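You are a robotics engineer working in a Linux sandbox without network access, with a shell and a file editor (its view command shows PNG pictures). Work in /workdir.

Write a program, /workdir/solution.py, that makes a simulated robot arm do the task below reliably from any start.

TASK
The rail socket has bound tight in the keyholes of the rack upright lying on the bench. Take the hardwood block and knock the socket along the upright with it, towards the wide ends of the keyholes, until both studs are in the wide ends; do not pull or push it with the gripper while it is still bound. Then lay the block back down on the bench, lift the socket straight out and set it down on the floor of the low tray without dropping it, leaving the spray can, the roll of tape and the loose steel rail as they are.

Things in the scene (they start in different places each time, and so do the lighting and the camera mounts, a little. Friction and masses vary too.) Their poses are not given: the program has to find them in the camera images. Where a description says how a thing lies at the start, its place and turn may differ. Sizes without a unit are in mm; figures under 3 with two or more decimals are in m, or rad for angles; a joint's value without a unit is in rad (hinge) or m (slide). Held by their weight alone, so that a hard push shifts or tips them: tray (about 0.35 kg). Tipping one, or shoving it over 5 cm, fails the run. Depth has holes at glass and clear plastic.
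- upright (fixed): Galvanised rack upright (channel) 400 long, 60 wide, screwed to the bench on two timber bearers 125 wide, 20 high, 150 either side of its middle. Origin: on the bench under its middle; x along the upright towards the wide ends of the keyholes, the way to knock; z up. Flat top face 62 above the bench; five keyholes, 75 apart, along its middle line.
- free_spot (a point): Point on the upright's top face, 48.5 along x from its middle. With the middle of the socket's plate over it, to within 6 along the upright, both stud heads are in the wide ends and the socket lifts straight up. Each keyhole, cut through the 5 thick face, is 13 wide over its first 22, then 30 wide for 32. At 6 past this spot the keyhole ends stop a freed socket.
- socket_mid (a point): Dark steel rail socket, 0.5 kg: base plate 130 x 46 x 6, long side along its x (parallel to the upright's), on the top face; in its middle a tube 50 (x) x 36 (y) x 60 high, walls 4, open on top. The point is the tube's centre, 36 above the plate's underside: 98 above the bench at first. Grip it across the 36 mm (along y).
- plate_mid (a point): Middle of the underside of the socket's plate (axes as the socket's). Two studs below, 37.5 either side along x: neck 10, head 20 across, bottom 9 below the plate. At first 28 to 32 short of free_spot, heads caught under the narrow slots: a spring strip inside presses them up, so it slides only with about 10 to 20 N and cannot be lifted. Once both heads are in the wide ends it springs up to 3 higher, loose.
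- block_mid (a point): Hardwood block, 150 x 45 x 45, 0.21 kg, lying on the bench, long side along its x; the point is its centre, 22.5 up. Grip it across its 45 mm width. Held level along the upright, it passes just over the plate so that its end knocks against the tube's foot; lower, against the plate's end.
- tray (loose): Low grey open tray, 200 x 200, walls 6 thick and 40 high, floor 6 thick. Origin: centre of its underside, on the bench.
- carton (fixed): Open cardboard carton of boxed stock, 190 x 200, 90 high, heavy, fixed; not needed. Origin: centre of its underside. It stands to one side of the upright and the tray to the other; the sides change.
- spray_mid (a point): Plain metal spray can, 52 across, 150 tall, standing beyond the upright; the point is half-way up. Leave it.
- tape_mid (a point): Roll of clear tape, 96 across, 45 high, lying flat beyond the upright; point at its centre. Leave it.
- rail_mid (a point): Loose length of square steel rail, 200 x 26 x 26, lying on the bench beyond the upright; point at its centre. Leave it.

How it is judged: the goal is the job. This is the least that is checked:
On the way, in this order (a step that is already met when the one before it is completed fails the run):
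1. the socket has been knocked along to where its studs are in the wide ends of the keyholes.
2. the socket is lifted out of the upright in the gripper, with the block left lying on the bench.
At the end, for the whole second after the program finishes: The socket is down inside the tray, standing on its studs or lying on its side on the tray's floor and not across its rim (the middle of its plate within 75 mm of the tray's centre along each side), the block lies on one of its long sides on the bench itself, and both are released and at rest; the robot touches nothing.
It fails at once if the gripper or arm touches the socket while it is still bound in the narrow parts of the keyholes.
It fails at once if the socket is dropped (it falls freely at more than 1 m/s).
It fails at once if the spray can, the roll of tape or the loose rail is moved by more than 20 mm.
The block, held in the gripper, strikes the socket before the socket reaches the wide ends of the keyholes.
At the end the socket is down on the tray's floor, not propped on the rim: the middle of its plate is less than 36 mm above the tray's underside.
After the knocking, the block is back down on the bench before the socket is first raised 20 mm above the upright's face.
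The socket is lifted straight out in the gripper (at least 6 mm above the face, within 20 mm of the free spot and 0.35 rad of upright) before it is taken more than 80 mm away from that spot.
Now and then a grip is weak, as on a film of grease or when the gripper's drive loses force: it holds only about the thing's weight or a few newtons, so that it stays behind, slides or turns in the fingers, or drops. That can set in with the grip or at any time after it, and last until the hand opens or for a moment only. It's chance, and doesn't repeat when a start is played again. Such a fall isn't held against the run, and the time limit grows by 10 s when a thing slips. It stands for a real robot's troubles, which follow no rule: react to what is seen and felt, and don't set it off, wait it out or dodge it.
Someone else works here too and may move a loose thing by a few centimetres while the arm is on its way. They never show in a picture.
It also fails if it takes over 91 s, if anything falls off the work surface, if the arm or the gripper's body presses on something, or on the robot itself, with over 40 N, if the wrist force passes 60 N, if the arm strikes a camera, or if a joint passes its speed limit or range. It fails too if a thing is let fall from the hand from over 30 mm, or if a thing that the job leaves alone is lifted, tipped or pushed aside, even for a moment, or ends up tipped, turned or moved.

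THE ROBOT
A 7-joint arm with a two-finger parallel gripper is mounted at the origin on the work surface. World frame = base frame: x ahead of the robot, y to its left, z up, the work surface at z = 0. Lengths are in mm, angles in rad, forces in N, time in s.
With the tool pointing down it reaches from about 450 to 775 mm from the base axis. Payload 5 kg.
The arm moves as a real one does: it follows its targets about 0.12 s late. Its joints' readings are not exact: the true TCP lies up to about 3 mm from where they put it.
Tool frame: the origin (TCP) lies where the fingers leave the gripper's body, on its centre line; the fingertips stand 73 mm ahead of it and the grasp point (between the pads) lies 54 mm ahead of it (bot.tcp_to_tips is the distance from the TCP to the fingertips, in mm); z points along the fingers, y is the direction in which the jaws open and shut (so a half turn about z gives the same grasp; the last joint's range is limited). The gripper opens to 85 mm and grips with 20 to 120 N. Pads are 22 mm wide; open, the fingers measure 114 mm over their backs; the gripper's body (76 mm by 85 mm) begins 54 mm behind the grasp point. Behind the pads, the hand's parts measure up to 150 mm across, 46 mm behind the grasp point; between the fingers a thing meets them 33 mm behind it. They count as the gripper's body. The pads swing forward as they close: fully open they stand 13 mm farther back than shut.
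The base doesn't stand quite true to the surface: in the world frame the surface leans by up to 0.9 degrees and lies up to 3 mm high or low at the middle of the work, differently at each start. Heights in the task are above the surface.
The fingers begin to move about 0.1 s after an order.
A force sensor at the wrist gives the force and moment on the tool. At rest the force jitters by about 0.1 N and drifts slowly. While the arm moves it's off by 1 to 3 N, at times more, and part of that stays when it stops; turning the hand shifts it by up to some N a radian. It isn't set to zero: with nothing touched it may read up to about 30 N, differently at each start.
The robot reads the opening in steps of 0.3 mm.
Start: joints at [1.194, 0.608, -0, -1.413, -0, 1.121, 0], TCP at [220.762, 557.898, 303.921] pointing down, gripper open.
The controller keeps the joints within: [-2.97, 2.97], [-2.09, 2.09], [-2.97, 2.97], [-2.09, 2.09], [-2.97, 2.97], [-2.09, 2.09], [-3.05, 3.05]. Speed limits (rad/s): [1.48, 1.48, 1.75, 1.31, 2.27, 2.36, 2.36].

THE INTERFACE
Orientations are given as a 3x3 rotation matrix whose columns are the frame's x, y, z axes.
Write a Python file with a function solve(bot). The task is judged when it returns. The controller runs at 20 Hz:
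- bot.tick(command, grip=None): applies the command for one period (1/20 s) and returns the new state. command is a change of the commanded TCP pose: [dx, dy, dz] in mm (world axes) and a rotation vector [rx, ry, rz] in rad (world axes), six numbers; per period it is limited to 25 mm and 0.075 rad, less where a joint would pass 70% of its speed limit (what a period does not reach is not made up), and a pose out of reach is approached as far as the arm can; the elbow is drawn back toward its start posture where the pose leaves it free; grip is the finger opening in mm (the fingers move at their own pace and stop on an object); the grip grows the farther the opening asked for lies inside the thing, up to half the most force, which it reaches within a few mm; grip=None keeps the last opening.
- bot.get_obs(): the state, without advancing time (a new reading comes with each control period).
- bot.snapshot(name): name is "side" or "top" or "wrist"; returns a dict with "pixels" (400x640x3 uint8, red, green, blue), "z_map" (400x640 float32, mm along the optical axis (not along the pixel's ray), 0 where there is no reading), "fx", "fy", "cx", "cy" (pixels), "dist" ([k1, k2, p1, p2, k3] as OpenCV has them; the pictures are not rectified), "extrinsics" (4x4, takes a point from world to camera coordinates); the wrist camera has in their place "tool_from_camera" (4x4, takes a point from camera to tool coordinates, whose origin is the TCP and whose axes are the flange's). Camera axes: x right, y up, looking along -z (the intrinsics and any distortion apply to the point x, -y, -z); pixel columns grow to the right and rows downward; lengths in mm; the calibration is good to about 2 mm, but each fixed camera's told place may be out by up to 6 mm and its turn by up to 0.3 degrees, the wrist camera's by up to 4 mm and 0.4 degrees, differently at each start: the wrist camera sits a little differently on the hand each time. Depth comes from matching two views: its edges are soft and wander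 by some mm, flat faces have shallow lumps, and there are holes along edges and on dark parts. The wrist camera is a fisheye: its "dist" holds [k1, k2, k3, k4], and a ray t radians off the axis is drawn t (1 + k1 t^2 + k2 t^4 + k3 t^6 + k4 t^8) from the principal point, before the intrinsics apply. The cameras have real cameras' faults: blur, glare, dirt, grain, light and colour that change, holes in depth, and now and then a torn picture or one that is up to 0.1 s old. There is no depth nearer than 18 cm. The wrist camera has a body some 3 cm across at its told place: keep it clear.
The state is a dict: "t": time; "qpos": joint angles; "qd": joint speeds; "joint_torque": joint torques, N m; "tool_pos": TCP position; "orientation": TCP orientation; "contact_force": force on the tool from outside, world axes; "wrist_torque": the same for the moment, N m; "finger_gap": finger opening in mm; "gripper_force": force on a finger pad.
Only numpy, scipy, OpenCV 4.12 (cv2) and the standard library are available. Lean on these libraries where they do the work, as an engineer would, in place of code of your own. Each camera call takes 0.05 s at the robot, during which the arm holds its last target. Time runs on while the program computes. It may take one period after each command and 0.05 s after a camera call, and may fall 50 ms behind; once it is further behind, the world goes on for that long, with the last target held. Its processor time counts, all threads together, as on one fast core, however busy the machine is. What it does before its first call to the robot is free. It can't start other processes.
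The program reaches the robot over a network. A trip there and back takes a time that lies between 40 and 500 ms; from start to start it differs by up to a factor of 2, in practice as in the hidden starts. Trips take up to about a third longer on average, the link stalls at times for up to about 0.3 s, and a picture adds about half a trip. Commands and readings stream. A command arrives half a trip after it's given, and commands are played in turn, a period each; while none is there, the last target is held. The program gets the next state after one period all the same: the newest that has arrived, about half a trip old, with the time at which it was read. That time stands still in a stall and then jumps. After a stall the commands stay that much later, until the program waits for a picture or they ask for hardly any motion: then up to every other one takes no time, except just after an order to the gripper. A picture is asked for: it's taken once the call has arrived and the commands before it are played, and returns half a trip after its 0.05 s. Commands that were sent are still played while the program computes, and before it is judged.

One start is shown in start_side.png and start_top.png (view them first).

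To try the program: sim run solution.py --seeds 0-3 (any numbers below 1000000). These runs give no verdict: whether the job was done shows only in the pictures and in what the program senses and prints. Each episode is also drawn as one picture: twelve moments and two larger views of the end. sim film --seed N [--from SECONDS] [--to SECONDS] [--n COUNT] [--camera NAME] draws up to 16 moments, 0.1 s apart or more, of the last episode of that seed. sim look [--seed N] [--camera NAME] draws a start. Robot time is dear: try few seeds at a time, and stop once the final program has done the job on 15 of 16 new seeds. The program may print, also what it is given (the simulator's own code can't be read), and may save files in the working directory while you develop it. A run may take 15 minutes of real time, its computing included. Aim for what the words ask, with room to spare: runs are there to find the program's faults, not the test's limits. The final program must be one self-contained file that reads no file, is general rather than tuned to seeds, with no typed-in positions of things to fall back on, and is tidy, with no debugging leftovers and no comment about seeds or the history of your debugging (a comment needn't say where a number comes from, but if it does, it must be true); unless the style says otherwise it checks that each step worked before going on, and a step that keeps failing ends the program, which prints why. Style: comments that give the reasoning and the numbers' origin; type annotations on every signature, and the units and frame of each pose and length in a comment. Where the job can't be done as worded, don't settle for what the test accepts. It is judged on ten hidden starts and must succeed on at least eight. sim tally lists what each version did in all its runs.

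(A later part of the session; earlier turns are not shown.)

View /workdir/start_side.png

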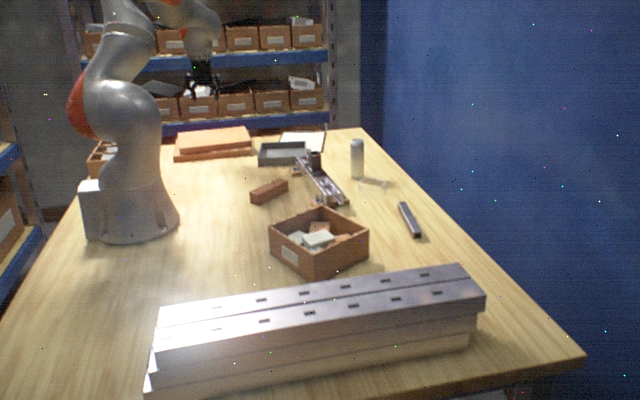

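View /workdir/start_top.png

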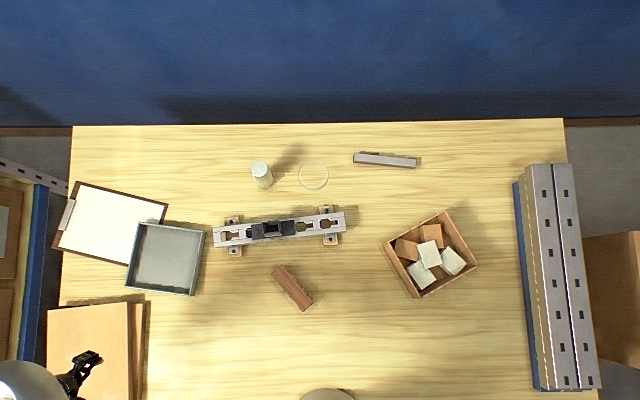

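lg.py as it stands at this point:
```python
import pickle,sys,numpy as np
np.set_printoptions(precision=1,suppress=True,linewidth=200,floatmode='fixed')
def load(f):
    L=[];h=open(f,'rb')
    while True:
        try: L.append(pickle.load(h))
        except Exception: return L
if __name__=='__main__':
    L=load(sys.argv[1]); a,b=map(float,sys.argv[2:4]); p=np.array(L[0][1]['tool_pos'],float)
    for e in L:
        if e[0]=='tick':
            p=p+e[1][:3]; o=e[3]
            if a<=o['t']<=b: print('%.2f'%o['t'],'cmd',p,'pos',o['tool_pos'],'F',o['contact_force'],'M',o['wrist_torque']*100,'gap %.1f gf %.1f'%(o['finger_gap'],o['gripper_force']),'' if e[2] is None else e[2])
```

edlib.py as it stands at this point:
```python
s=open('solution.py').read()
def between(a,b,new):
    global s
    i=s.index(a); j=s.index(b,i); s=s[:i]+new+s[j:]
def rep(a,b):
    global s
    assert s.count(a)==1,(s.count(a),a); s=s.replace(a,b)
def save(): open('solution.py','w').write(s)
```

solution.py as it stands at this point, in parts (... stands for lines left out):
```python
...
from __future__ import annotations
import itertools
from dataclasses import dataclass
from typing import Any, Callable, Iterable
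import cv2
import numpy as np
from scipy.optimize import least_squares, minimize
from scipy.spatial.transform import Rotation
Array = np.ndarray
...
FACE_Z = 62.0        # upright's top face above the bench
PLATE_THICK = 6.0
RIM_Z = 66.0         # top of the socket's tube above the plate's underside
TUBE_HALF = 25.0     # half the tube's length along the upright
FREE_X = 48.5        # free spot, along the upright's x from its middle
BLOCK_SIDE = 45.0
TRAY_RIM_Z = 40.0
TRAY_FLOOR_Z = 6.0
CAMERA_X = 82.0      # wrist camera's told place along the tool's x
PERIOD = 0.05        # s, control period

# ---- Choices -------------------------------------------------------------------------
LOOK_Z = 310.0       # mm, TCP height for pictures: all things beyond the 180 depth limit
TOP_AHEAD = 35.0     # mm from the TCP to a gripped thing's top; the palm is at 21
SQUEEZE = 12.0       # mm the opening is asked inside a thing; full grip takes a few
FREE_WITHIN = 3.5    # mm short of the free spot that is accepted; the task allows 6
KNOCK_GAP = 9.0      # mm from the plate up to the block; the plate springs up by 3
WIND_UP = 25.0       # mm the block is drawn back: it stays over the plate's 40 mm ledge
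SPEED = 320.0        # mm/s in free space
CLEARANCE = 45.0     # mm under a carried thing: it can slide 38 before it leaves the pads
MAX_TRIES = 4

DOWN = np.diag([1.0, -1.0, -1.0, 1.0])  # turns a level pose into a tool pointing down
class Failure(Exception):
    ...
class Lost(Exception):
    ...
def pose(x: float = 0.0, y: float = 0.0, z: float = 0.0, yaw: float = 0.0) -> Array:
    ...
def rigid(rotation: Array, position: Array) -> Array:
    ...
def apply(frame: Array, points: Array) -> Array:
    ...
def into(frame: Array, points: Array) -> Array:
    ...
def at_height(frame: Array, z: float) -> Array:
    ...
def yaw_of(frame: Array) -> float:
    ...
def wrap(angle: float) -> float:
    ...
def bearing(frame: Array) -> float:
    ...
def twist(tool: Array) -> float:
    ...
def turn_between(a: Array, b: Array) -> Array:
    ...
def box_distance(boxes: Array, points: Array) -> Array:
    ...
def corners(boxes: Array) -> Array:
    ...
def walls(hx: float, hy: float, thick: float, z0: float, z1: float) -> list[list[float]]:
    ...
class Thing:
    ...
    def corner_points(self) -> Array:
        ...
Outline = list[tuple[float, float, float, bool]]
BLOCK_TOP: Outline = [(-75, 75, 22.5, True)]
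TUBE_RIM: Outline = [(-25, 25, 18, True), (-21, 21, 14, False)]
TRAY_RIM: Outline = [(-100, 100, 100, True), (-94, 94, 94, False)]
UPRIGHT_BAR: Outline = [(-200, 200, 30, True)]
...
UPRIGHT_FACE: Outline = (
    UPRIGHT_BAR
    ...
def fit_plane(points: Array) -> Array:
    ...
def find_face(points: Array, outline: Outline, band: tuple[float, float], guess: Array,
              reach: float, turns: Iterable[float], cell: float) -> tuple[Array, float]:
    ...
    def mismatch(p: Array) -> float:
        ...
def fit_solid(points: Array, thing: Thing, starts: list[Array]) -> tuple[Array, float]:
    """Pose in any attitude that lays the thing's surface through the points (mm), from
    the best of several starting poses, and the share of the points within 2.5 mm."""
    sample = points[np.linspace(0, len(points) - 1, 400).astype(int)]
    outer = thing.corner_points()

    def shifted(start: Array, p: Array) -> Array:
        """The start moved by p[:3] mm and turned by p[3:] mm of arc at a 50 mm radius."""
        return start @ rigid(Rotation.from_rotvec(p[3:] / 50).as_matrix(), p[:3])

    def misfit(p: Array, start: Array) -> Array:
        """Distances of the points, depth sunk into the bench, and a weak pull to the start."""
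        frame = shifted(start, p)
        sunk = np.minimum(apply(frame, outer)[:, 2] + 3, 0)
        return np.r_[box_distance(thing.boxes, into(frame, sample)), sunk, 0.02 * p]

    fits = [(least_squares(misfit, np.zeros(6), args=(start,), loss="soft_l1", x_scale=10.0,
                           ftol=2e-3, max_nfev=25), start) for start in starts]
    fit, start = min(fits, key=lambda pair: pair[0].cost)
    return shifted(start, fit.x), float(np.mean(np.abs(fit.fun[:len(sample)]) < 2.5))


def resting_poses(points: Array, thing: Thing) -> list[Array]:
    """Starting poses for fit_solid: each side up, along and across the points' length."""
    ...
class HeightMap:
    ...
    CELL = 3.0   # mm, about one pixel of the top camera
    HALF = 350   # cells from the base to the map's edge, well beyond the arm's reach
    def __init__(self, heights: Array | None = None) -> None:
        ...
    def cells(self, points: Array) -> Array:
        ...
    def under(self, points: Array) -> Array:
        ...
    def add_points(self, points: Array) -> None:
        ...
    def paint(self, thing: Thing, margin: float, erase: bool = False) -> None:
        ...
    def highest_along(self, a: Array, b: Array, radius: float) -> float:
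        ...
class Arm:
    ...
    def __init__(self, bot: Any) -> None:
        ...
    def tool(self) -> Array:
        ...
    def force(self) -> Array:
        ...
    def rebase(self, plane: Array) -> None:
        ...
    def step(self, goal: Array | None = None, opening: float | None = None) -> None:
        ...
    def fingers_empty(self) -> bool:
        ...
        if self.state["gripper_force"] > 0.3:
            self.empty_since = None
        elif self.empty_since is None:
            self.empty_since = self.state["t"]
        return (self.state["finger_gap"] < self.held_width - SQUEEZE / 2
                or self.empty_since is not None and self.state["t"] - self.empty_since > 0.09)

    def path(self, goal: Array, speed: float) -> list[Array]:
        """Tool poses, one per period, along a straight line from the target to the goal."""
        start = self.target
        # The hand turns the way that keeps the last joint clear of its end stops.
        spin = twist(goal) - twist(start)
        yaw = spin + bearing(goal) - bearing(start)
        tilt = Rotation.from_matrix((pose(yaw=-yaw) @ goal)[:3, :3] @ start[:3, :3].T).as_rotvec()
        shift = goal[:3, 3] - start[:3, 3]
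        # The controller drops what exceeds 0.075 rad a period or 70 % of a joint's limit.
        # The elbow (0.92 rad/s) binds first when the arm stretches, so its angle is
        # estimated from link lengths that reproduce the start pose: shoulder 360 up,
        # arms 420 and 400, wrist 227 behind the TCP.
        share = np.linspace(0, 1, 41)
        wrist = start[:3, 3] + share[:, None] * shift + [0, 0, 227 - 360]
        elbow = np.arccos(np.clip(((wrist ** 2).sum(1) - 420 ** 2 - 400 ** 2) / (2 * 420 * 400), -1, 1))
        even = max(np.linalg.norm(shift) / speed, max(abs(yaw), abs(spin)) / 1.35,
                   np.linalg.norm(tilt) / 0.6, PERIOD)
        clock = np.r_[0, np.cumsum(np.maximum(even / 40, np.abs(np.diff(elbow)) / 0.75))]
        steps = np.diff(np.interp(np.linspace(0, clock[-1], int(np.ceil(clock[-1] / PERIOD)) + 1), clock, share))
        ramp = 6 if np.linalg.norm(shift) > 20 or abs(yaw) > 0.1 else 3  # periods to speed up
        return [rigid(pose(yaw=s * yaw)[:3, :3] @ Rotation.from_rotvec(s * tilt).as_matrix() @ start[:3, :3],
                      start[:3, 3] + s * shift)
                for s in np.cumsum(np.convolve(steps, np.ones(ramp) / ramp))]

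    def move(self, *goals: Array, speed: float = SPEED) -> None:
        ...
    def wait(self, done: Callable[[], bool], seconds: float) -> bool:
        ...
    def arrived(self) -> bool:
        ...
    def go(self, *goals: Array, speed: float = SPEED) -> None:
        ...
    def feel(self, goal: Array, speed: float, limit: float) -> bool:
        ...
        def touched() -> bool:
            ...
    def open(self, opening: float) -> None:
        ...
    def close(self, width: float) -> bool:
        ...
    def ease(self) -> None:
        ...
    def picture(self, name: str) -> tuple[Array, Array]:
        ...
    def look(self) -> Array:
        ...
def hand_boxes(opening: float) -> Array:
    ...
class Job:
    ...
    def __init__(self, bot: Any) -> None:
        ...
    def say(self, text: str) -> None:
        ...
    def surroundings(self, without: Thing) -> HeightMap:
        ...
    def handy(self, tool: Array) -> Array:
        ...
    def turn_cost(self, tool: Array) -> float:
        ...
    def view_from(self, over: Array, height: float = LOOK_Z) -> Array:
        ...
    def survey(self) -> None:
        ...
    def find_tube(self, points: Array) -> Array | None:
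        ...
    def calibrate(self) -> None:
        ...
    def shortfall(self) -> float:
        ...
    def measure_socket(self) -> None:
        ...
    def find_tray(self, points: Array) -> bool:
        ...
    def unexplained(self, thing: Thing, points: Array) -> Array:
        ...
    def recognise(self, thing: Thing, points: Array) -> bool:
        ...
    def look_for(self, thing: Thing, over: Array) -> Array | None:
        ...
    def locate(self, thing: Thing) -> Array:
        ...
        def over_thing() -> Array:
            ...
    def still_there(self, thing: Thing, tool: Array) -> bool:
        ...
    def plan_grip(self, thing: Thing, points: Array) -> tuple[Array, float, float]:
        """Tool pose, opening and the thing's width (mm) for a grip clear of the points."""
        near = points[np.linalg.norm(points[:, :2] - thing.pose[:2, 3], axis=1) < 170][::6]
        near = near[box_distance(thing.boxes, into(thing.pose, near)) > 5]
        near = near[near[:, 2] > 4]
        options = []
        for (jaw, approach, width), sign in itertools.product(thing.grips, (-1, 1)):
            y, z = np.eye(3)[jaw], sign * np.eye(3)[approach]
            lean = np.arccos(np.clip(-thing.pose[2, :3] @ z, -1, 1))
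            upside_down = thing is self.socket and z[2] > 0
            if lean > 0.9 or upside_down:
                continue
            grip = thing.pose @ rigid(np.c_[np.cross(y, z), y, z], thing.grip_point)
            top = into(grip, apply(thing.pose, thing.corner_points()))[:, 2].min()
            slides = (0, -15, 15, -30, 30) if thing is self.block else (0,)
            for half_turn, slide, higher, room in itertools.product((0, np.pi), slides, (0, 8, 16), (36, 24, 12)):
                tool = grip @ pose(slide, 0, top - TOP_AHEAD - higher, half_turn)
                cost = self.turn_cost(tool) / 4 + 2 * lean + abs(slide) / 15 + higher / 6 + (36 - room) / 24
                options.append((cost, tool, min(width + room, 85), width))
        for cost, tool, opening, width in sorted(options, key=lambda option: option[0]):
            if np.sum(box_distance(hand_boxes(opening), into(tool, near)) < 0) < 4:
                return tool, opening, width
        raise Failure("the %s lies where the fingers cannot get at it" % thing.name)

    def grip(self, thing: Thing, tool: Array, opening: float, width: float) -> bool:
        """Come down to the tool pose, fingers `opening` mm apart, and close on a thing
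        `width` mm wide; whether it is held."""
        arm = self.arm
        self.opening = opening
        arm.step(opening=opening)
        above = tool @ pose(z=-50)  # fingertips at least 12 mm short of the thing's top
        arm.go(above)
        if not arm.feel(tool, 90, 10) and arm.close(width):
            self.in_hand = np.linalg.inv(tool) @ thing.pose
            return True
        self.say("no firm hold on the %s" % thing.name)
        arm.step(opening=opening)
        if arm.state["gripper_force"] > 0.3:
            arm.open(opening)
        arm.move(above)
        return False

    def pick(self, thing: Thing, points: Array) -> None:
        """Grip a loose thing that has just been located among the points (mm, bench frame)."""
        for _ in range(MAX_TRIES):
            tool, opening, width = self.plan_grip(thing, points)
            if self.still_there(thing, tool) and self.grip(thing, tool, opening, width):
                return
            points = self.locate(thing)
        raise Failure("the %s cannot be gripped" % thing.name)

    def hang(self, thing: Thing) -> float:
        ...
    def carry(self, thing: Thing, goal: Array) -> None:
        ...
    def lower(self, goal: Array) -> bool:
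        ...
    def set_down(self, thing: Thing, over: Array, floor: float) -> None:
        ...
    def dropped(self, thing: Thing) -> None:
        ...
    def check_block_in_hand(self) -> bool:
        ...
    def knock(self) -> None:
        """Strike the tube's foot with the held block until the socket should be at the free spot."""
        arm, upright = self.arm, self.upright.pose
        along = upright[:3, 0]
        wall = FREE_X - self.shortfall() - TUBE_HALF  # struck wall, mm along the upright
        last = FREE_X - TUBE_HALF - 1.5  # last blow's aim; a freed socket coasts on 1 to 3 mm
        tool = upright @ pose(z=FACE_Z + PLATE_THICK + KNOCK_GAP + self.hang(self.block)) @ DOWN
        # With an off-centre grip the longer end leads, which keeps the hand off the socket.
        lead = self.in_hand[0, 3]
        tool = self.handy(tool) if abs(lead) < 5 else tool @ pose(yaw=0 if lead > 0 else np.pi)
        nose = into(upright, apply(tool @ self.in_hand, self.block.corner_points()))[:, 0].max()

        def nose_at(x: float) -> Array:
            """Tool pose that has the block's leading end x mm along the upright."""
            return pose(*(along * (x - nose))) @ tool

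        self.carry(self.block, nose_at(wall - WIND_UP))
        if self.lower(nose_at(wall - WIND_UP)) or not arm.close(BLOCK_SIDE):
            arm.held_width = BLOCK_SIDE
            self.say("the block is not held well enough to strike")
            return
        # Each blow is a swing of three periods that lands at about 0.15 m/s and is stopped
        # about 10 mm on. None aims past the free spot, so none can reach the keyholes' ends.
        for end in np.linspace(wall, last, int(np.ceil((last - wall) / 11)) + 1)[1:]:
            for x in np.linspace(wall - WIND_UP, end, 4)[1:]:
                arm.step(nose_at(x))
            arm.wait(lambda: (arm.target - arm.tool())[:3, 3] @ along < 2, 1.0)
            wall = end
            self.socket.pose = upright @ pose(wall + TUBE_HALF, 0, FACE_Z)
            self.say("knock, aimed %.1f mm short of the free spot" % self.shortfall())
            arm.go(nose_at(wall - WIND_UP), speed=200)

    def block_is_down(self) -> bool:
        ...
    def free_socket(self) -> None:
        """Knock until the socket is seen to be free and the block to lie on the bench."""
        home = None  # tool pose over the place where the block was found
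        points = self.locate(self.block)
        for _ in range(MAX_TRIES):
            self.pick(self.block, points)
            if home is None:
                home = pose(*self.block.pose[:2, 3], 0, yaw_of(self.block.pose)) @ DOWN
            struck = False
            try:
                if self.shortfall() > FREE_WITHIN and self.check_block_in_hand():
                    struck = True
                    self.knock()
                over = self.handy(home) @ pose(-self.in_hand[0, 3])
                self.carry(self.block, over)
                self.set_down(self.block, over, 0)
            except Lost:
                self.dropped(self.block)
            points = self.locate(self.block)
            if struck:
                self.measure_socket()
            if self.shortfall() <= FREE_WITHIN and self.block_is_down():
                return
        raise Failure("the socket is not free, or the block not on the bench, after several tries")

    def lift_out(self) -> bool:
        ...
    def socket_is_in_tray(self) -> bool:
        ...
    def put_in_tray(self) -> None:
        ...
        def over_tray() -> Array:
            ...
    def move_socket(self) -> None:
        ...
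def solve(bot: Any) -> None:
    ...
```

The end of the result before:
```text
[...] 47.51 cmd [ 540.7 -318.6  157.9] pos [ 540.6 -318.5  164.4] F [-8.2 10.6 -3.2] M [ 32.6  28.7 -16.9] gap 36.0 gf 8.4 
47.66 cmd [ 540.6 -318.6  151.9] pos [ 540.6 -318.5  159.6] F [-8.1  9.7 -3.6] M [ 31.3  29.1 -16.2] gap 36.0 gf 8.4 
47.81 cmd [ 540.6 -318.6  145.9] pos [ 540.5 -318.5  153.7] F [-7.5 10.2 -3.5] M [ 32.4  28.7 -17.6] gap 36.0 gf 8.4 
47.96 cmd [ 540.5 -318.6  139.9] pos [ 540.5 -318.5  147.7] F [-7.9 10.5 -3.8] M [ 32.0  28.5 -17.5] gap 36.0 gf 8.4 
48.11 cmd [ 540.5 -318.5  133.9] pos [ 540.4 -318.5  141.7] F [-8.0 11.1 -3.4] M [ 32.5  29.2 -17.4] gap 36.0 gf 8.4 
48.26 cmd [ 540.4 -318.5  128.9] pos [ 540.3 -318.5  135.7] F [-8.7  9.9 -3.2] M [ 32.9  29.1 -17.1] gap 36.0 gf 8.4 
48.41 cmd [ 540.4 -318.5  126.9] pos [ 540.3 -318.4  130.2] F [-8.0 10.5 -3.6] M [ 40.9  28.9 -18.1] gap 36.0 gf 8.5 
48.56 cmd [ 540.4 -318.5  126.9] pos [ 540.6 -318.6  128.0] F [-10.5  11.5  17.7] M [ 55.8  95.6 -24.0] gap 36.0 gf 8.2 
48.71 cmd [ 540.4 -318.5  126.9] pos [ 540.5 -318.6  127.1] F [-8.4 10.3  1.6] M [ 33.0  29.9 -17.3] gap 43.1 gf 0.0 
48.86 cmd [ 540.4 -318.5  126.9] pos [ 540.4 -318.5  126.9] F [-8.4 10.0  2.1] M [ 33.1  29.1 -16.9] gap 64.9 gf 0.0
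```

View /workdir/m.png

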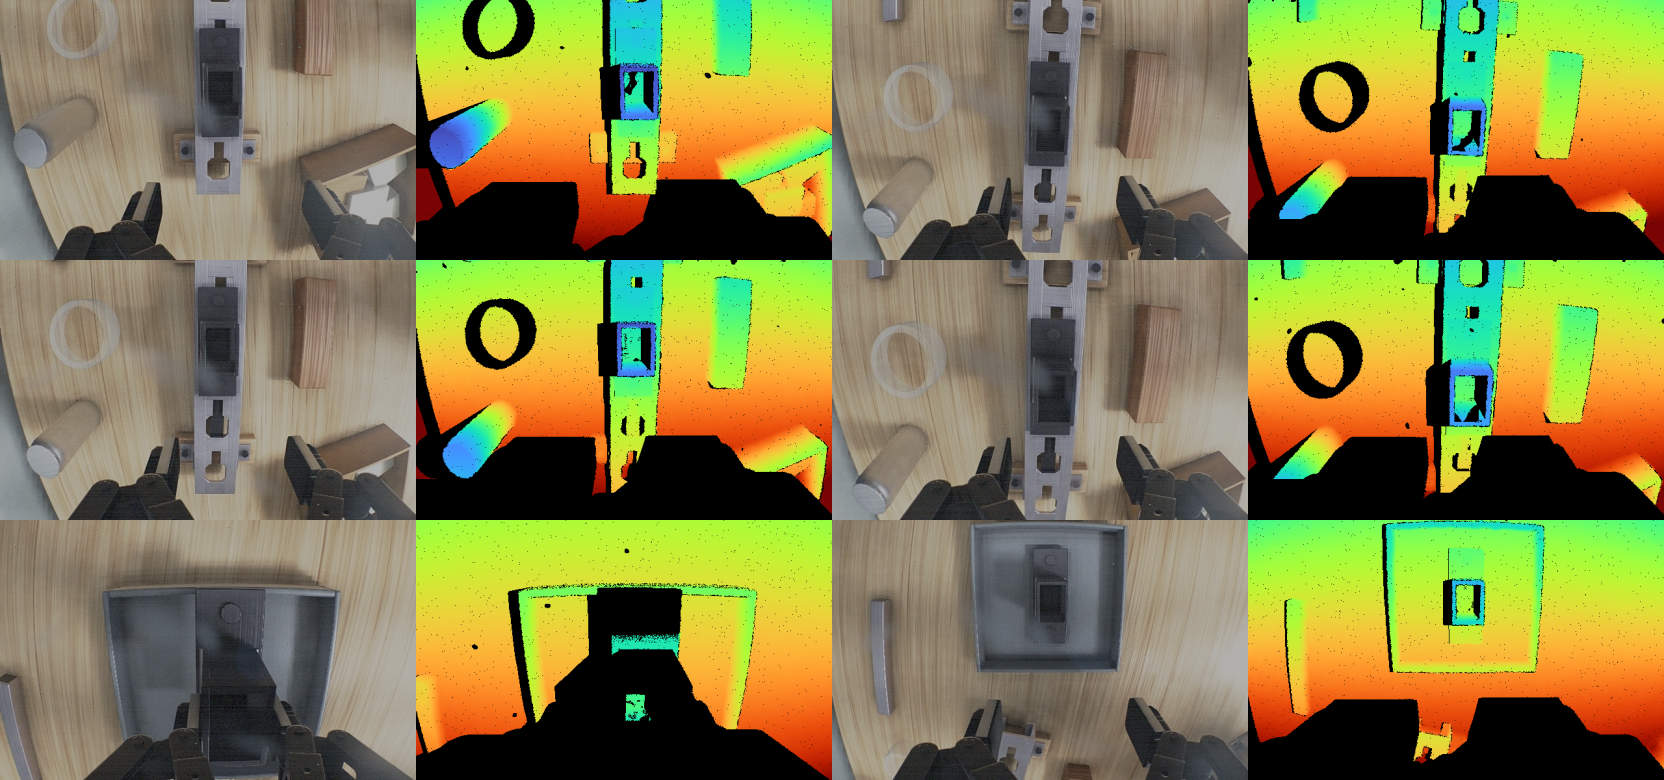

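```bash
cd /workdir; cat > t3.py <<'E'
import glob,sys,numpy as np
from lg import load
np.set_printoptions(precision=2,suppress=True,linewidth=200)
for f in sys.argv[1:]:
    O=[e[3] for e in load(f) if e[0]=='tick']
    q=np.array([o['qpos'] for o in O]); w=np.array([o['tool_pos']-227*np.array(o['orientation'])[:,2]-[0,0,360] for o in O])
    el=np.arccos(((w**2).sum(1)-420**2-400**2)/(2*420*400))
    F=np.array([o['contact_force'] for o in O]); dF=np.linalg.norm(F[3:]-F[:-3],axis=1)
    print(f,'max|q|',abs(q).max(0),'min elbow %.2f'%abs(q[:,3]).min(),'model err %.3f'%abs(el+q[:,3]).max(),'dF %.0f at %.1f'%(dF.max(),O[dF.argmax()+3]['t']))
E
python3 t3.py $(ls data/r_*)
```

```text
data/r_14187897.pkl max|q| [1.19 1.11 0.41 1.86 0.32 1.36 1.70] min elbow 0.84 model err 0.000 dF 16 at 26.8
data/r_14272805.pkl max|q| [1.19 0.90 0.41 1.86 0.32 1.36 1.70] min elbow 0.92 model err 0.000 dF 19 at 19.5
data/r_14302419.pkl max|q| [1.19 0.75 0.46 2.05 0.24 1.12 1.59] min elbow 1.41 model err 0.000 dF 31 at 12.4
data/r_14400655.pkl max|q| [1.19 1.11 0.46 2.05 0.27 1.37 2.11] min elbow 0.83 model err 0.000 dF 37 at 12.4
data/r_14583809.pkl max|q| [1.19 1.10 0.46 2.04 0.25 1.37 2.12] min elbow 0.83 model err 0.000 dF 33 at 28.5
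data/r_14583810.pkl max|q| [1.19 0.80 0.47 2.05 0.30 1.17 2.01] min elbow 1.34 model err 0.000 dF 65 at 12.4
data/r_14583812.pkl max|q| [1.19 1.11 0.41 1.85 0.32 1.36 1.70] min elbow 0.83 model err 0.000 dF 54 at 23.6
data/r_14583897.pkl max|q| [1.19 0.85 0.45 1.99 0.31 1.20 2.07] min elbow 1.30 model err 0.000 dF 26 at 43.5
data/r_14713351.pkl max|q| [1.19 0.79 0.47 2.05 0.30 1.17 2.01] min elbow 1.34 model err 0.000 dF 40 at 54.7
data/r_14764999.pkl max|q| [1.19 0.98 0.40 2.00 0.32 1.31 1.78] min elbow 0.98 model err 0.000 dF 29 at 13.6
data/r_14820721.pkl max|q| [1.19 0.91 0.45 1.98 0.29 1.18 1.91] min elbow 1.27 model err 0.000 dF 27 at 27.4
```

```bash
cd /workdir; python3 lg.py data/r_14713351.pkl 54.2 55 | cut -c1-200; python3 lg.py data/r_14713351.pkl 36.0 40.2 | cut -c1-200 | awk 'NR%3==0'; python3 lg.py data/r_14764999.pkl 13.2 13.8 | cut -c1-200
cat > ed.py <<'E'
from edlib import *
rep('''PERIOD = 0.05        # s, control period
''','''PERIOD = 0.05        # s, control period

# Link lengths, mm, that reproduce the start pose: the shoulder's height, the upper arm,
# the forearm, and from the wrist's centre to the TCP.
SHOULDER_Z, UPPER_ARM, FOREARM, WRIST = 360.0, 420.0, 400.0, 227.0
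SPAN = (420.0, 805.0)  # mm, shoulder to wrist: elbow just short of its stop, and of straight
''')
between('    def path(self','        even = max(','''    def shoulder_to_wrist(self, tool: Array) -> Array:
        """Vector from the shoulder to the wrist at a tool pose, mm along the bench's axes."""
        return apply(tool, np.array([0, 0, -WRIST])) - into(self.bench, np.array([0, 0, SHOULDER_Z]))

    def within_reach(self, tool: Array) -> Array:
        """The tool pose, moved level towards or away from the base if the elbow needs it."""
        x, y, z = self.shoulder_to_wrist(tool)
        radius = np.hypot(x, y)
        extra = np.clip(radius, *np.sqrt(np.maximum(np.square(SPAN) - z ** 2, 0))) / radius - 1
        return pose(x * extra, y * extra) @ tool

    def path(self, goal: Array, speed: float) -> list[Array]:
        """Tool poses, one per period, straight from the target to the goal at `speed` mm/s."""
        start, goal = self.target, self.within_reach(goal)
        # The hand turns the way that keeps the last joint clear of its end stops.
        spin = twist(goal) - twist(start)
        yaw = spin + bearing(goal) - bearing(start)
        tilt = Rotation.from_matrix((pose(yaw=-yaw) @ goal)[:3, :3] @ start[:3, :3].T).as_rotvec()
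        shift = goal[:3, 3] - start[:3, 3]
        # The controller drops what exceeds 0.075 rad a period or 70 % of a joint's limit.
        # For the elbow that is 0.92 rad/s, which binds first when the arm stretches.
        share = np.linspace(0, 1, 41)
        span = np.linalg.norm(self.shoulder_to_wrist(start) + share[:, None] * shift, axis=1)
        elbow = np.arccos((np.clip(span, *SPAN) ** 2 - UPPER_ARM ** 2 - FOREARM ** 2) / (2 * UPPER_ARM * FOREARM))
''')
between('        return [rigid(pose(yaw=s * yaw)','    def move(','''        frames = []
        for s in np.cumsum(np.convolve(steps, np.ones(ramp) / ramp)):
            turn = (Rotation.from_rotvec([0, 0, s * yaw]) * Rotation.from_rotvec(s * tilt)).as_matrix()
            frames.append(self.within_reach(rigid(turn @ start[:3, :3], start[:3, 3] + s * shift)))
        return frames

''')
between('    def misfit(p','    fits = [','''    def misfit(p: Array, start: Array) -> Array:
        """Distances of the points; how far the thing is sunk into the bench, and how far
        its top is from the highest points; a weak pull to the start. All in mm."""
        frame = shifted(start, p)
        heights = apply(frame, outer)[:, 2]
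        return np.r_[box_distance(thing.boxes, into(frame, sample)), np.minimum(heights + 3, 0),
                     np.full(20, max(heights.max() - top - 1, 0)), 0.02 * p]

''')
rep('''    outer = thing.corner_points()

    def shifted''','''    outer, top = thing.corner_points(), np.percentile(points[:, 2], 99.5)

    def shifted''')
between('            for half_turn, slide, higher, room in','        raise Failure("the %s lies','''            for half_turn, slide, higher, room in itertools.product((0, np.pi), slides, (0, 8, 16), (36, 24, 12)):
                tool = grip @ pose(slide, 0, top - TOP_AHEAD - higher, half_turn)
                cost = self.turn_cost(tool) / 4 + 2 * lean + abs(slide) / 15 + higher / 6 + (36 - room) / 24
                options.append((cost, tool, min(width + room, 85), width))
        for _, wanted, opening, width in sorted(options, key=lambda option: option[0]):
            # The elbow folds most with the wrist level with the shoulder. If that keeps the
            # hand a little way out, the closing fingers draw the thing to it.
            level = at_height(wanted, SHOULDER_Z - WRIST)
            tool = self.arm.within_reach(at_height(self.arm.within_reach(level), wanted[2, 3]))
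            along, across, _ = np.abs(into(wanted, tool[:3, 3]))
            if (along < 10 and across < (opening - width) / 2 - 4
                    and np.sum(box_distance(hand_boxes(opening), into(tool, near)) < 0) < 4):
                return tool, opening, width
''')
between('        if not arm.feel(tool, 90, 10) and','    def pick(self','''        if not arm.feel(tool, 90, 10):
            if arm.close(width):
                self.in_hand = np.linalg.inv(tool) @ thing.pose
                # Closing has centred the thing between the jaws.
                self.in_hand[1, 3] -= apply(self.in_hand, np.array(thing.grip_point))[1]
                return True
            arm.open(opening)
        self.say("no firm hold on the %s" % thing.name)
        arm.move(above)
        return False

''')
rep('''            arm.held_width = BLOCK_SIDE
''','')
rep('''                home = pose(*self.block.pose[:2, 3], 0, yaw_of(self.block.pose)) @ DOWN
''','''                home = self.arm.target
''')
rep('''        home = None  # tool pose over the place where the block was found
''','''        home = None  # tool pose at which the block was first gripped: the bench is free there
''')
rep('''                over = self.handy(home) @ pose(-self.in_hand[0, 3])
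''','''                over = self.handy(pose(*home[:2, 3], 0, yaw_of(home)) @ DOWN)
''')
save()
E
python3 ed.py; cat solution.py wrap.txt > dev.py; sim run dev.py --seeds 7-12 | grep -v -e knock, -e drawn
```

```text
54.24 cmd [399.2 325.4 118.2] pos [399.1 325.4 119.9] F [-14.8   2.9  -9.4] M [ 11.8  40.1 -12.2] gap 36.0 gf 12.9 
54.30 cmd [399.2 325.4 117.8] pos [399.1 325.4 119.5] F [-14.9   2.5  -9.5] M [ 10.6  39.5 -12.1] gap 36.0 gf 12.9 
54.34 cmd [399.2 325.4 117.4] pos [399.1 325.3 119.1] F [-14.8   2.6  -9.7] M [ 10.8  39.9 -12.6] gap 36.0 gf 12.9 
54.40 cmd [399.2 325.4 117.0] pos [399.1 325.3 118.7] F [-14.9   2.2  -9.6] M [ 11.4  39.0 -12.5] gap 36.0 gf 12.9 
54.43 cmd [399.2 325.4 116.7] pos [399.1 325.3 118.5] F [-15.1   2.5  -9.5] M [ 11.5  39.4 -11.9] gap 36.0 gf 12.9 
54.48 cmd [399.2 325.4 116.3] pos [399.1 325.3 118.1] F [-15.0   2.5  -9.6] M [ 11.2  39.5 -11.8] gap 36.0 gf 12.9 
54.54 cmd [399.2 325.4 115.9] pos [399.1 325.3 117.6] F [-15.0   2.6  -9.7] M [ 10.4  38.7 -12.6] gap 36.0 gf 12.9 
54.59 cmd [399.2 325.4 115.5] pos [399.1 325.4 117.3] F [-16.6   1.1   3.7] M [-15.7  79.1 -13.3] gap 36.0 gf 13.8 
54.64 cmd [399.2 325.4 115.5] pos [399.2 325.4 117.1] F [-20.2  -1.0  19.8] M [-78.6 145.6 -15.6] gap 36.3 gf 15.0 62
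54.69 cmd [399.2 325.4 115.5] pos [399.2 325.4 117.0] F [-22.0  -2.0  29.8] M [-116.9  185.9  -28.9] gap 36.3 gf 15.5 
54.74 cmd [399.2 325.4 115.5] pos [399.3 325.4 116.8] F [-19.5  -1.9  23.1] M [-100.9  129.7  -33.7] gap 36.3 gf 13.5 
54.80 cmd [399.2 325.4 115.5] pos [399.4 325.5 116.3] F [-17.7  -1.2  18.7] M [-82.3  97.7 -32.4] gap 36.3 gf 11.5 
54.84 cmd [399.2 325.4 115.5] pos [399.4 325.5 116.1] F [-14.9   2.5  -5.2] M [ 11.6  37.8 -12.1] gap 37.5 gf 0.0 
54.89 cmd [399.2 325.4 115.5] pos [399.3 325.4 115.7] F [-15.7   2.7  -4.9] M [ 11.4  41.2 -12.3] gap 44.5 gf 0.0 
54.94 cmd [399.2 325.4 115.5] pos [399.2 325.4 115.6] F [-15.3   2.5  -4.4] M [ 11.2  41.6 -11.9] gap 51.9 gf 0.0 
55.00 cmd [399.2 325.4 115.5] pos [399.2 325.4 115.5] F [-15.2   2.7  -4.2] M [ 11.0  40.6 -12.0] gap 60.5 gf 0.0 
36.14 cmd [422.1  41.5 125.3] pos [422.0  41.5 133.6] F [-12.3   4.0  -8.4] M [ 8.4 31.3  1.7] gap 44.5 gf 62.6 
36.29 cmd [422.1  41.5 125.3] pos [421.9  41.5 125.9] F [-11.9   4.1  -6.5] M [10.5 31.1  1.4] gap 44.5 gf 62.6 
36.44 cmd [422.1  41.5 125.3] pos [422.0  41.5 125.3] F [-12.1   3.9  -6.3] M [ 9.4 30.6  1.9] gap 44.5 gf 62.6 
36.59 cmd [422.1  41.5 125.3] pos [422.0  41.5 125.2] F [-12.1   3.7  -6.4] M [ 9.3 30.7  2.7] gap 44.5 gf 62.6 
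36.74 cmd [422.1  41.5 125.3] pos [422.0  41.5 125.2] F [-12.1   3.7  -6.5] M [ 9.4 30.7  1.3] gap 44.8 gf 26.6 
36.89 cmd [422.1  41.5 125.3] pos [422.0  41.5 125.2] F [-12.0   3.8  -6.5] M [ 9.8 31.1  1.9] gap 44.8 gf 26.6 
37.02 cmd [422.1  41.5 125.3] pos [422.0  41.5 125.2] F [-12.0   3.9  -6.5] M [ 9.4 30.8  2.4] gap 45.1 gf 16.0 
37.19 cmd [422.1  41.5 125.3] pos [422.0  41.5 125.2] F [-11.9   3.6  -6.6] M [ 9.7 30.7  1.8] gap 45.1 gf 15.7 
37.27 cmd [422.1  41.5 125.3] pos [422.0  41.5 125.2] F [-12.1   3.9  -6.4] M [10.1 30.1  2.0] gap 45.1 gf 15.7 
37.49 cmd [422.1  41.5 125.3] pos [422.0  41.5 125.2] F [-12.1   3.8  -6.5] M [ 9.6 30.6  1.6] gap 45.1 gf 11.4 
37.63 cmd [422.1  41.5 124.9] pos [422.0  41.5 125.2] F [-12.0   3.8  -6.7] M [ 9.8 30.4  1.5] gap 45.1 gf 11.4 
37.78 cmd [422.1  41.5 122.1] pos [422.0  41.5 125.2] F [-12.0   3.8  -6.5] M [10.0 30.6  2.5] gap 45.1 gf 11.4 
37.94 cmd [422.0  41.5 116.7] pos [422.0  41.5 125.1] F [-12.2   3.9  -6.2] M [ 9.4 30.6  1.9] gap 45.1 gf 11.4 
38.08 cmd [422.0  41.5 111.0] pos [422.0  41.5 123.4] F [-11.9   3.6  -6.2] M [ 9.8 30.6  1.9] gap 45.1 gf 11.4 
38.23 cmd [421.9  41.5 105.3] pos [422.0  41.5 119.1] F [-12.4   3.5  -5.6] M [ 8.4 31.0  1.6] gap 45.1 gf 11.4 
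38.38 cmd [421.9  41.4  99.5] pos [422.0  41.5 113.5] F [-11.6   3.8  -6.9] M [ 9.6 30.7  1.9] gap 45.1 gf 11.4 
38.53 cmd [421.9  41.4  93.8] pos [421.9  41.5 107.5] F [-12.8   3.9  -6.0] M [ 9.6 31.0  1.9] gap 45.1 gf 11.4 
38.69 cmd [421.8  41.4  88.4] pos [421.9  41.4 101.5] F [-12.9   3.4  -6.5] M [ 9.3 31.7  1.8] gap 45.1 gf 11.4 
38.83 cmd [421.8  41.4  85.6] pos [421.8  41.4  96.1] F [-12.9   3.9  -6.8] M [ 9.2 31.3  1.4] gap 45.1 gf 11.4 
38.98 cmd [421.8  41.4  85.3] pos [421.8  41.4  90.5] F [-12.3   3.6  -6.6] M [ 9.1 31.2  2.1] gap 45.1 gf 11.4 
39.13 cmd [421.8  41.4  85.3] pos [421.7  41.4  86.6] F [-12.2   4.0  -6.6] M [10.6 31.0  0.9] gap 45.1 gf 11.4 
39.28 cmd [421.8  41.4  84.9] pos [421.7  41.4  85.3] F [-12.3   4.0  -6.7] M [ 9.5 32.0  1.7] gap 45.1 gf 11.4 
39.43 cmd [421.8  41.4  83.7] pos [421.8  41.4  85.2] F [-12.2   3.8  -6.3] M [10.7 31.6  2.0] gap 45.1 gf 11.4 
39.58 cmd [421.8  41.4  82.6] pos [421.8  41.4  84.5] F [-12.0   4.0  -6.9] M [ 9.4 31.3  2.1] gap 45.1 gf 11.4 
39.73 cmd [421.8  41.4  81.4] pos [421.7  41.4  83.4] F [-11.9   4.0  -6.5] M [ 9.8 31.0  1.4] gap 45.1 gf 11.4 
39.89 cmd [421.8  41.4  80.3] pos [421.7  41.4  82.2] F [-12.3   4.2  -6.8] M [10.1 30.4  1.7] gap 45.1 gf 11.4 
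40.04 cmd [421.8  41.4  79.5] pos [421.8  41.4  81.2] F [-17.0   4.0  22.8] M [ -2.7 141.0 -23.7] gap 45.1 gf 13.1 81.0
40.18 cmd [421.8  41.4  79.5] pos [421.8  41.3  80.2] F [-17.1   2.8  19.5] M [-14.1 120.5 -24.9] gap 45.1 gf 12.6 
13.21 cmd [438.6  88.3  79.1] pos [438.6  88.3  79.1] F [  6.4 -16.9  -2.9] M [-115.8  -42.1   -2.8] gap 62.8 gf 0.0 47.125
13.27 cmd [438.6  88.3  79.1] pos [438.6  88.3  79.1] F [  6.3 -17.0  -3.0] M [-116.1  -42.3   -2.4] gap 54.6 gf 0.0 45.625
13.32 cmd [438.6  88.3  79.1] pos [438.6  88.3  79.1] F [  6.5 -17.1  -3.1] M [-116.1  -42.4   -2.7] gap 51.0 gf 0.0 44.125
13.38 cmd [438.6  88.3  79.1] pos [438.6  88.3  79.1] F [  6.3 -16.8  -2.9] M [-116.5  -42.0   -2.0] gap 49.6 gf 0.0 42.625
13.43 cmd [438.6  88.3  79.1] pos [438.6  88.3  79.1] F [  6.4 -17.0  -2.9] M [-116.6  -42.3   -2.6] gap 48.1 gf 0.0 33.0
13.47 cmd [438.6  88.3  79.1] pos [438.6  88.3  79.1] F [  6.5 -17.0  -2.6] M [-116.3  -42.1   -2.5] gap 46.6 gf 0.0 
13.53 cmd [438.6  88.3  79.1] pos [438.6  88.3  79.2] F [  7.7 -15.8  -0.5] M [-140.4  -43.9    0.3] gap 45.1 gf 2.1 
13.57 cmd [438.6  88.3  79.1] pos [438.6  88.3  79.3] F [  2.2 -16.3  26.0] M [-156.7   54.4   15.1] gap 44.5 gf 56.9 
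13.62 cmd [438.6  88.3  79.1] pos [438.7  88.3  79.3] F [  4.2 -16.8  11.7] M [-139.2    9.1    5.8] gap 44.5 gf 58.9 
13.67 cmd [438.6  88.3  79.1] pos [438.7  88.3  79.3] F [  4.2 -17.0  11.6] M [-141.3   10.6    5.6] gap 44.5 gf 58.9 
13.72 cmd [438.6  88.2  81.8] pos [438.7  88.3  79.3] F [  4.1 -16.7  11.6] M [-141.2    9.9    6.5] gap 44.5 gf 58.9 
13.78 cmd [438.6  88.2  87.0] pos [438.7  88.3  79.3] F [  4.2 -16.9  11.7] M [-140.9   10.0    5.6] gap 44.5 gf 58.9 
seed 7: ran (48.53 s, 0.73 s of it while the program computed)
  peaks (forces smoothed over 0.04 s; joint_speed as a share of its limit): {'wrist_N': 19.23, 'joint_speed': 0.55}
  printed:
    data/r_14954940.pkl
      0.2 s  survey: matches 0.79 0.78 0.88, 138 points on the tube
      7.0 s  camera error [-0.1  0.6] mm; upright matches 0.73; socket 30.9 mm short
      8.7 s  block at [421.4 102.   22.6], 99 % of 9813 points fit
     14.6 s  block's end +3.4 mm from where it was expected
     29.4 s  block touched down +0.2 mm from the expected height
     31.9 s  block at [421.2  99.8  22.6], 98 % of 9815 points fit
     33.5 s  socket -0.1 mm from the free spot, 2.5 mm above the face
     40.4 s  tray matches 0.47, 4 mm from its last place
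     44.0 s  socket touched down +0.2 mm from the expected height
     46.8 s  tray matches 0.80, 1 mm from its last place
     46.8 s  socket at [557.3 419.1  15.8], 96 % of 6576 points fit
     46.8 s  done: the socket is in the tray and the block on the bench
seed 8: ran (62.48 s, 1.23 s of it while the program computed)
  peaks (forces smoothed over 0.04 s; joint_speed as a share of its limit): {'wrist_N': 23.78, 'joint_speed': 0.61}; upsets: ['block was moved 16 mm at 9.1 s']
  printed:
    data/r_14954938.pkl
      0.2 s  survey: matches 0.82 0.76 0.81, 124 points on the tube
      6.3 s  camera error [1.2 0.7] mm; upright matches 0.73; socket 28.7 mm short
      8.5 s  block at [419.5 -90.7  22.6], 97 % of 9887 points fit
      9.9 s  the block is no longer where it was seen
     11.6 s  block at [429.1 -75.8  22.7], 99 % of 9922 points fit
     16.2 s  the block slipped from the fingers
     17.9 s  block at [428.7 -77.8  22.7], 98 % of 9782 points fit
     23.1 s  block's end +2.5 mm from where it was expected
     37.4 s  block touched down +0.2 mm from the expected height
     39.8 s  block at [427.1 -76.7  22.6], 98 % of 9789 points fit
     42.0 s  socket +1.2 mm from the free spot, 2.9 mm above the face
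     46.1 s  the socket slipped from the fingers
     47.6 s  socket at [493.9 196.1  65.1], 94 % of 8260 points fit
     54.5 s  tray matches 0.44, 1 mm from its last place
     58.1 s  socket touched down +0.5 mm from the expected height
     60.8 s  tray matches 0.80, 1 mm from its last place
     60.8 s  socket at [518.1 477.9  15.4], 96 % of 6469 points fit
     60.8 s  done: the socket is in the tray and the block on the bench
seed 9: ran (52.04 s, 0.82 s of it while the program computed)
  peaks (forces smoothed over 0.04 s; joint_speed as a share of its limit): {'wrist_N': 24.35, 'joint_speed': 0.57}; upsets: ['block was moved 22 mm at 10.2 s']
  printed:
    data/r_14954938.pkl
      0.2 s  survey: matches 0.82 0.77 0.85, 137 points on the tube
      6.6 s  camera error [ 0.1 -2.3] mm; upright matches 0.71; socket 29.1 mm short
      9.6 s  block at [458.3 -68.1  22.7], 98 % of 9867 points fit
     11.0 s  the block is no longer where it was seen
     12.7 s  block at [438.9 -78.7  22.7], 98 % of 9731 points fit
     18.1 s  block's end +2.7 mm from where it was expected
     33.1 s  block touched down +0.2 mm from the expected height
     35.6 s  block at [438.5 -78.7  22.6], 98 % of 9847 points fit
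     37.5 s  socket -0.1 mm from the free spot, 2.7 mm above the face
     44.4 s  tray matches 0.45, 8 mm from its last place
     48.1 s  socket touched down -0.0 mm from the expected height
     50.3 s  tray matches 0.78, 1 mm from its last place
     50.3 s  socket at [ 530.4 -339.6   15.4], 97 % of 6784 points fit
     50.3 s  done: the socket is in the tray and the block on the bench
seed 10: ran (50.7 s, 0.75 s of it while the program computed)
  peaks (forces smoothed over 0.04 s; joint_speed as a share of its limit): {'wrist_N': 19.23, 'joint_speed': 0.55}
  printed:
    data/r_14954978.pkl
      0.1 s  survey: matches 0.82 0.78 0.82, 117 points on the tube
      7.0 s  camera error [2.5 1.5] mm; upright matches 0.74; socket 30.3 mm short
      8.6 s  block at [454.1  72.4  22.7], 98 % of 9883 points fit
     13.1 s  the block slipped from the fingers
     14.9 s  block at [450.7  73.8  22.7], 98 % of 9830 points fit
     20.2 s  block's end +3.6 mm from where it was expected
     33.4 s  block touched down +0.1 mm from the expected height
     36.0 s  block at [454.   72.4  22.5], 99 % of 9755 points fit
     37.4 s  socket +1.0 mm from the free spot, 2.9 mm above the face
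     43.7 s  tray matches 0.46, 2 mm from its last place
     46.9 s  socket touched down +0.5 mm from the expected height
     49.0 s  tray matches 0.80, 1 mm from its last place
     49.0 s  socket at [502.4 361.1  15.6], 96 % of 6240 points fit
     49.0 s  done: the socket is in the tray and the block on the bench
seed 11: stopped at 91.01 s: out of time (91.01 s, 0.69 s of it while the program computed)
  peaks (forces smoothed over 0.04 s; joint_speed as a share of its limit): {'wrist_N': 24.84, 'joint_speed': 0.55}
  printed:
    data/r_15000506.pkl
      0.2 s  survey: matches 0.82 0.76 0.80, 123 points on the tube
      6.9 s  camera error [ 3.1 -1.5] mm; upright matches 0.72; socket 31.0 mm short
     10.4 s  block at [414.8  91.8  22.4], 98 % of 9763 points fit
     16.1 s  block's end +2.9 mm from where it was expected
     31.0 s  block touched down -0.2 mm from the expected height
     33.5 s  block at [75.8 50.8 66.8], 22 % of 9816 points fit
     33.5 s  block at [416.3  90.9  22.4], 98 % of 9714 points fit
     35.1 s  socket -3.9 mm from the free spot, 2.3 mm above the face
     40.8 s  block's end +3.0 mm from where it was expected
     52.5 s  block touched down -0.1 mm from the expected height
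     55.1 s  block at [76.7 56.9 70.7], 12 % of 10386 points fit
     55.1 s  block at [415.5  91.4  22.4], 98 % of 9644 points fit
     56.7 s  socket -3.9 mm from the free spot, 2.3 mm above the face
     62.4 s  block's end +2.9 mm from where it was expected
     74.5 s  block touched down -0.2 mm from the expected height
     77.0 s  block at [75.  51.2 66.7], 15 % of 10369 points fit
     77.0 s  block at [415.6  91.6  22.4], 98 % of 9676 points fit
     78.6 s  socket -4.0 mm from the free spot, 2.3 mm above the face
     84.5 s  block's end +2.7 mm from where it was expected
seed 12: ran (47.28 s, 0.72 s of it while the program computed)
  peaks (forces smoothed over 0.04 s; joint_speed as a share of its limit): {'wrist_N': 25.78, 'joint_speed': 0.55}
  printed:
    data/r_15005941.pkl
      0.2 s  survey: matches 0.80 0.77 0.82, 132 points on the tube
      6.8 s  camera error [-1.1 -0.8] mm; upright matches 0.71; socket 30.8 mm short
      9.9 s  block at [472.3  76.1  22.7], 98 % of 9824 points fit
     15.4 s  block's end +2.0 mm from where it was expected
     28.4 s  block touched down +0.2 mm from the expected height
     30.9 s  block at [473.5  74.9  22.7], 97 % of 9959 points fit
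     32.8 s  socket -2.8 mm from the free spot, 2.7 mm above the face
     40.0 s  tray matches 0.45, 5 mm from its last place
     43.4 s  socket touched down +0.1 mm from the expected height
     45.6 s  tray matches 0.81, 1 mm from its last place
     45.6 s  socket at [ 424.8 -444.4   15.3], 94 % of 6676 points fit
     45.6 s  done: the socket is in the tray and the block on the bench
6 run
```

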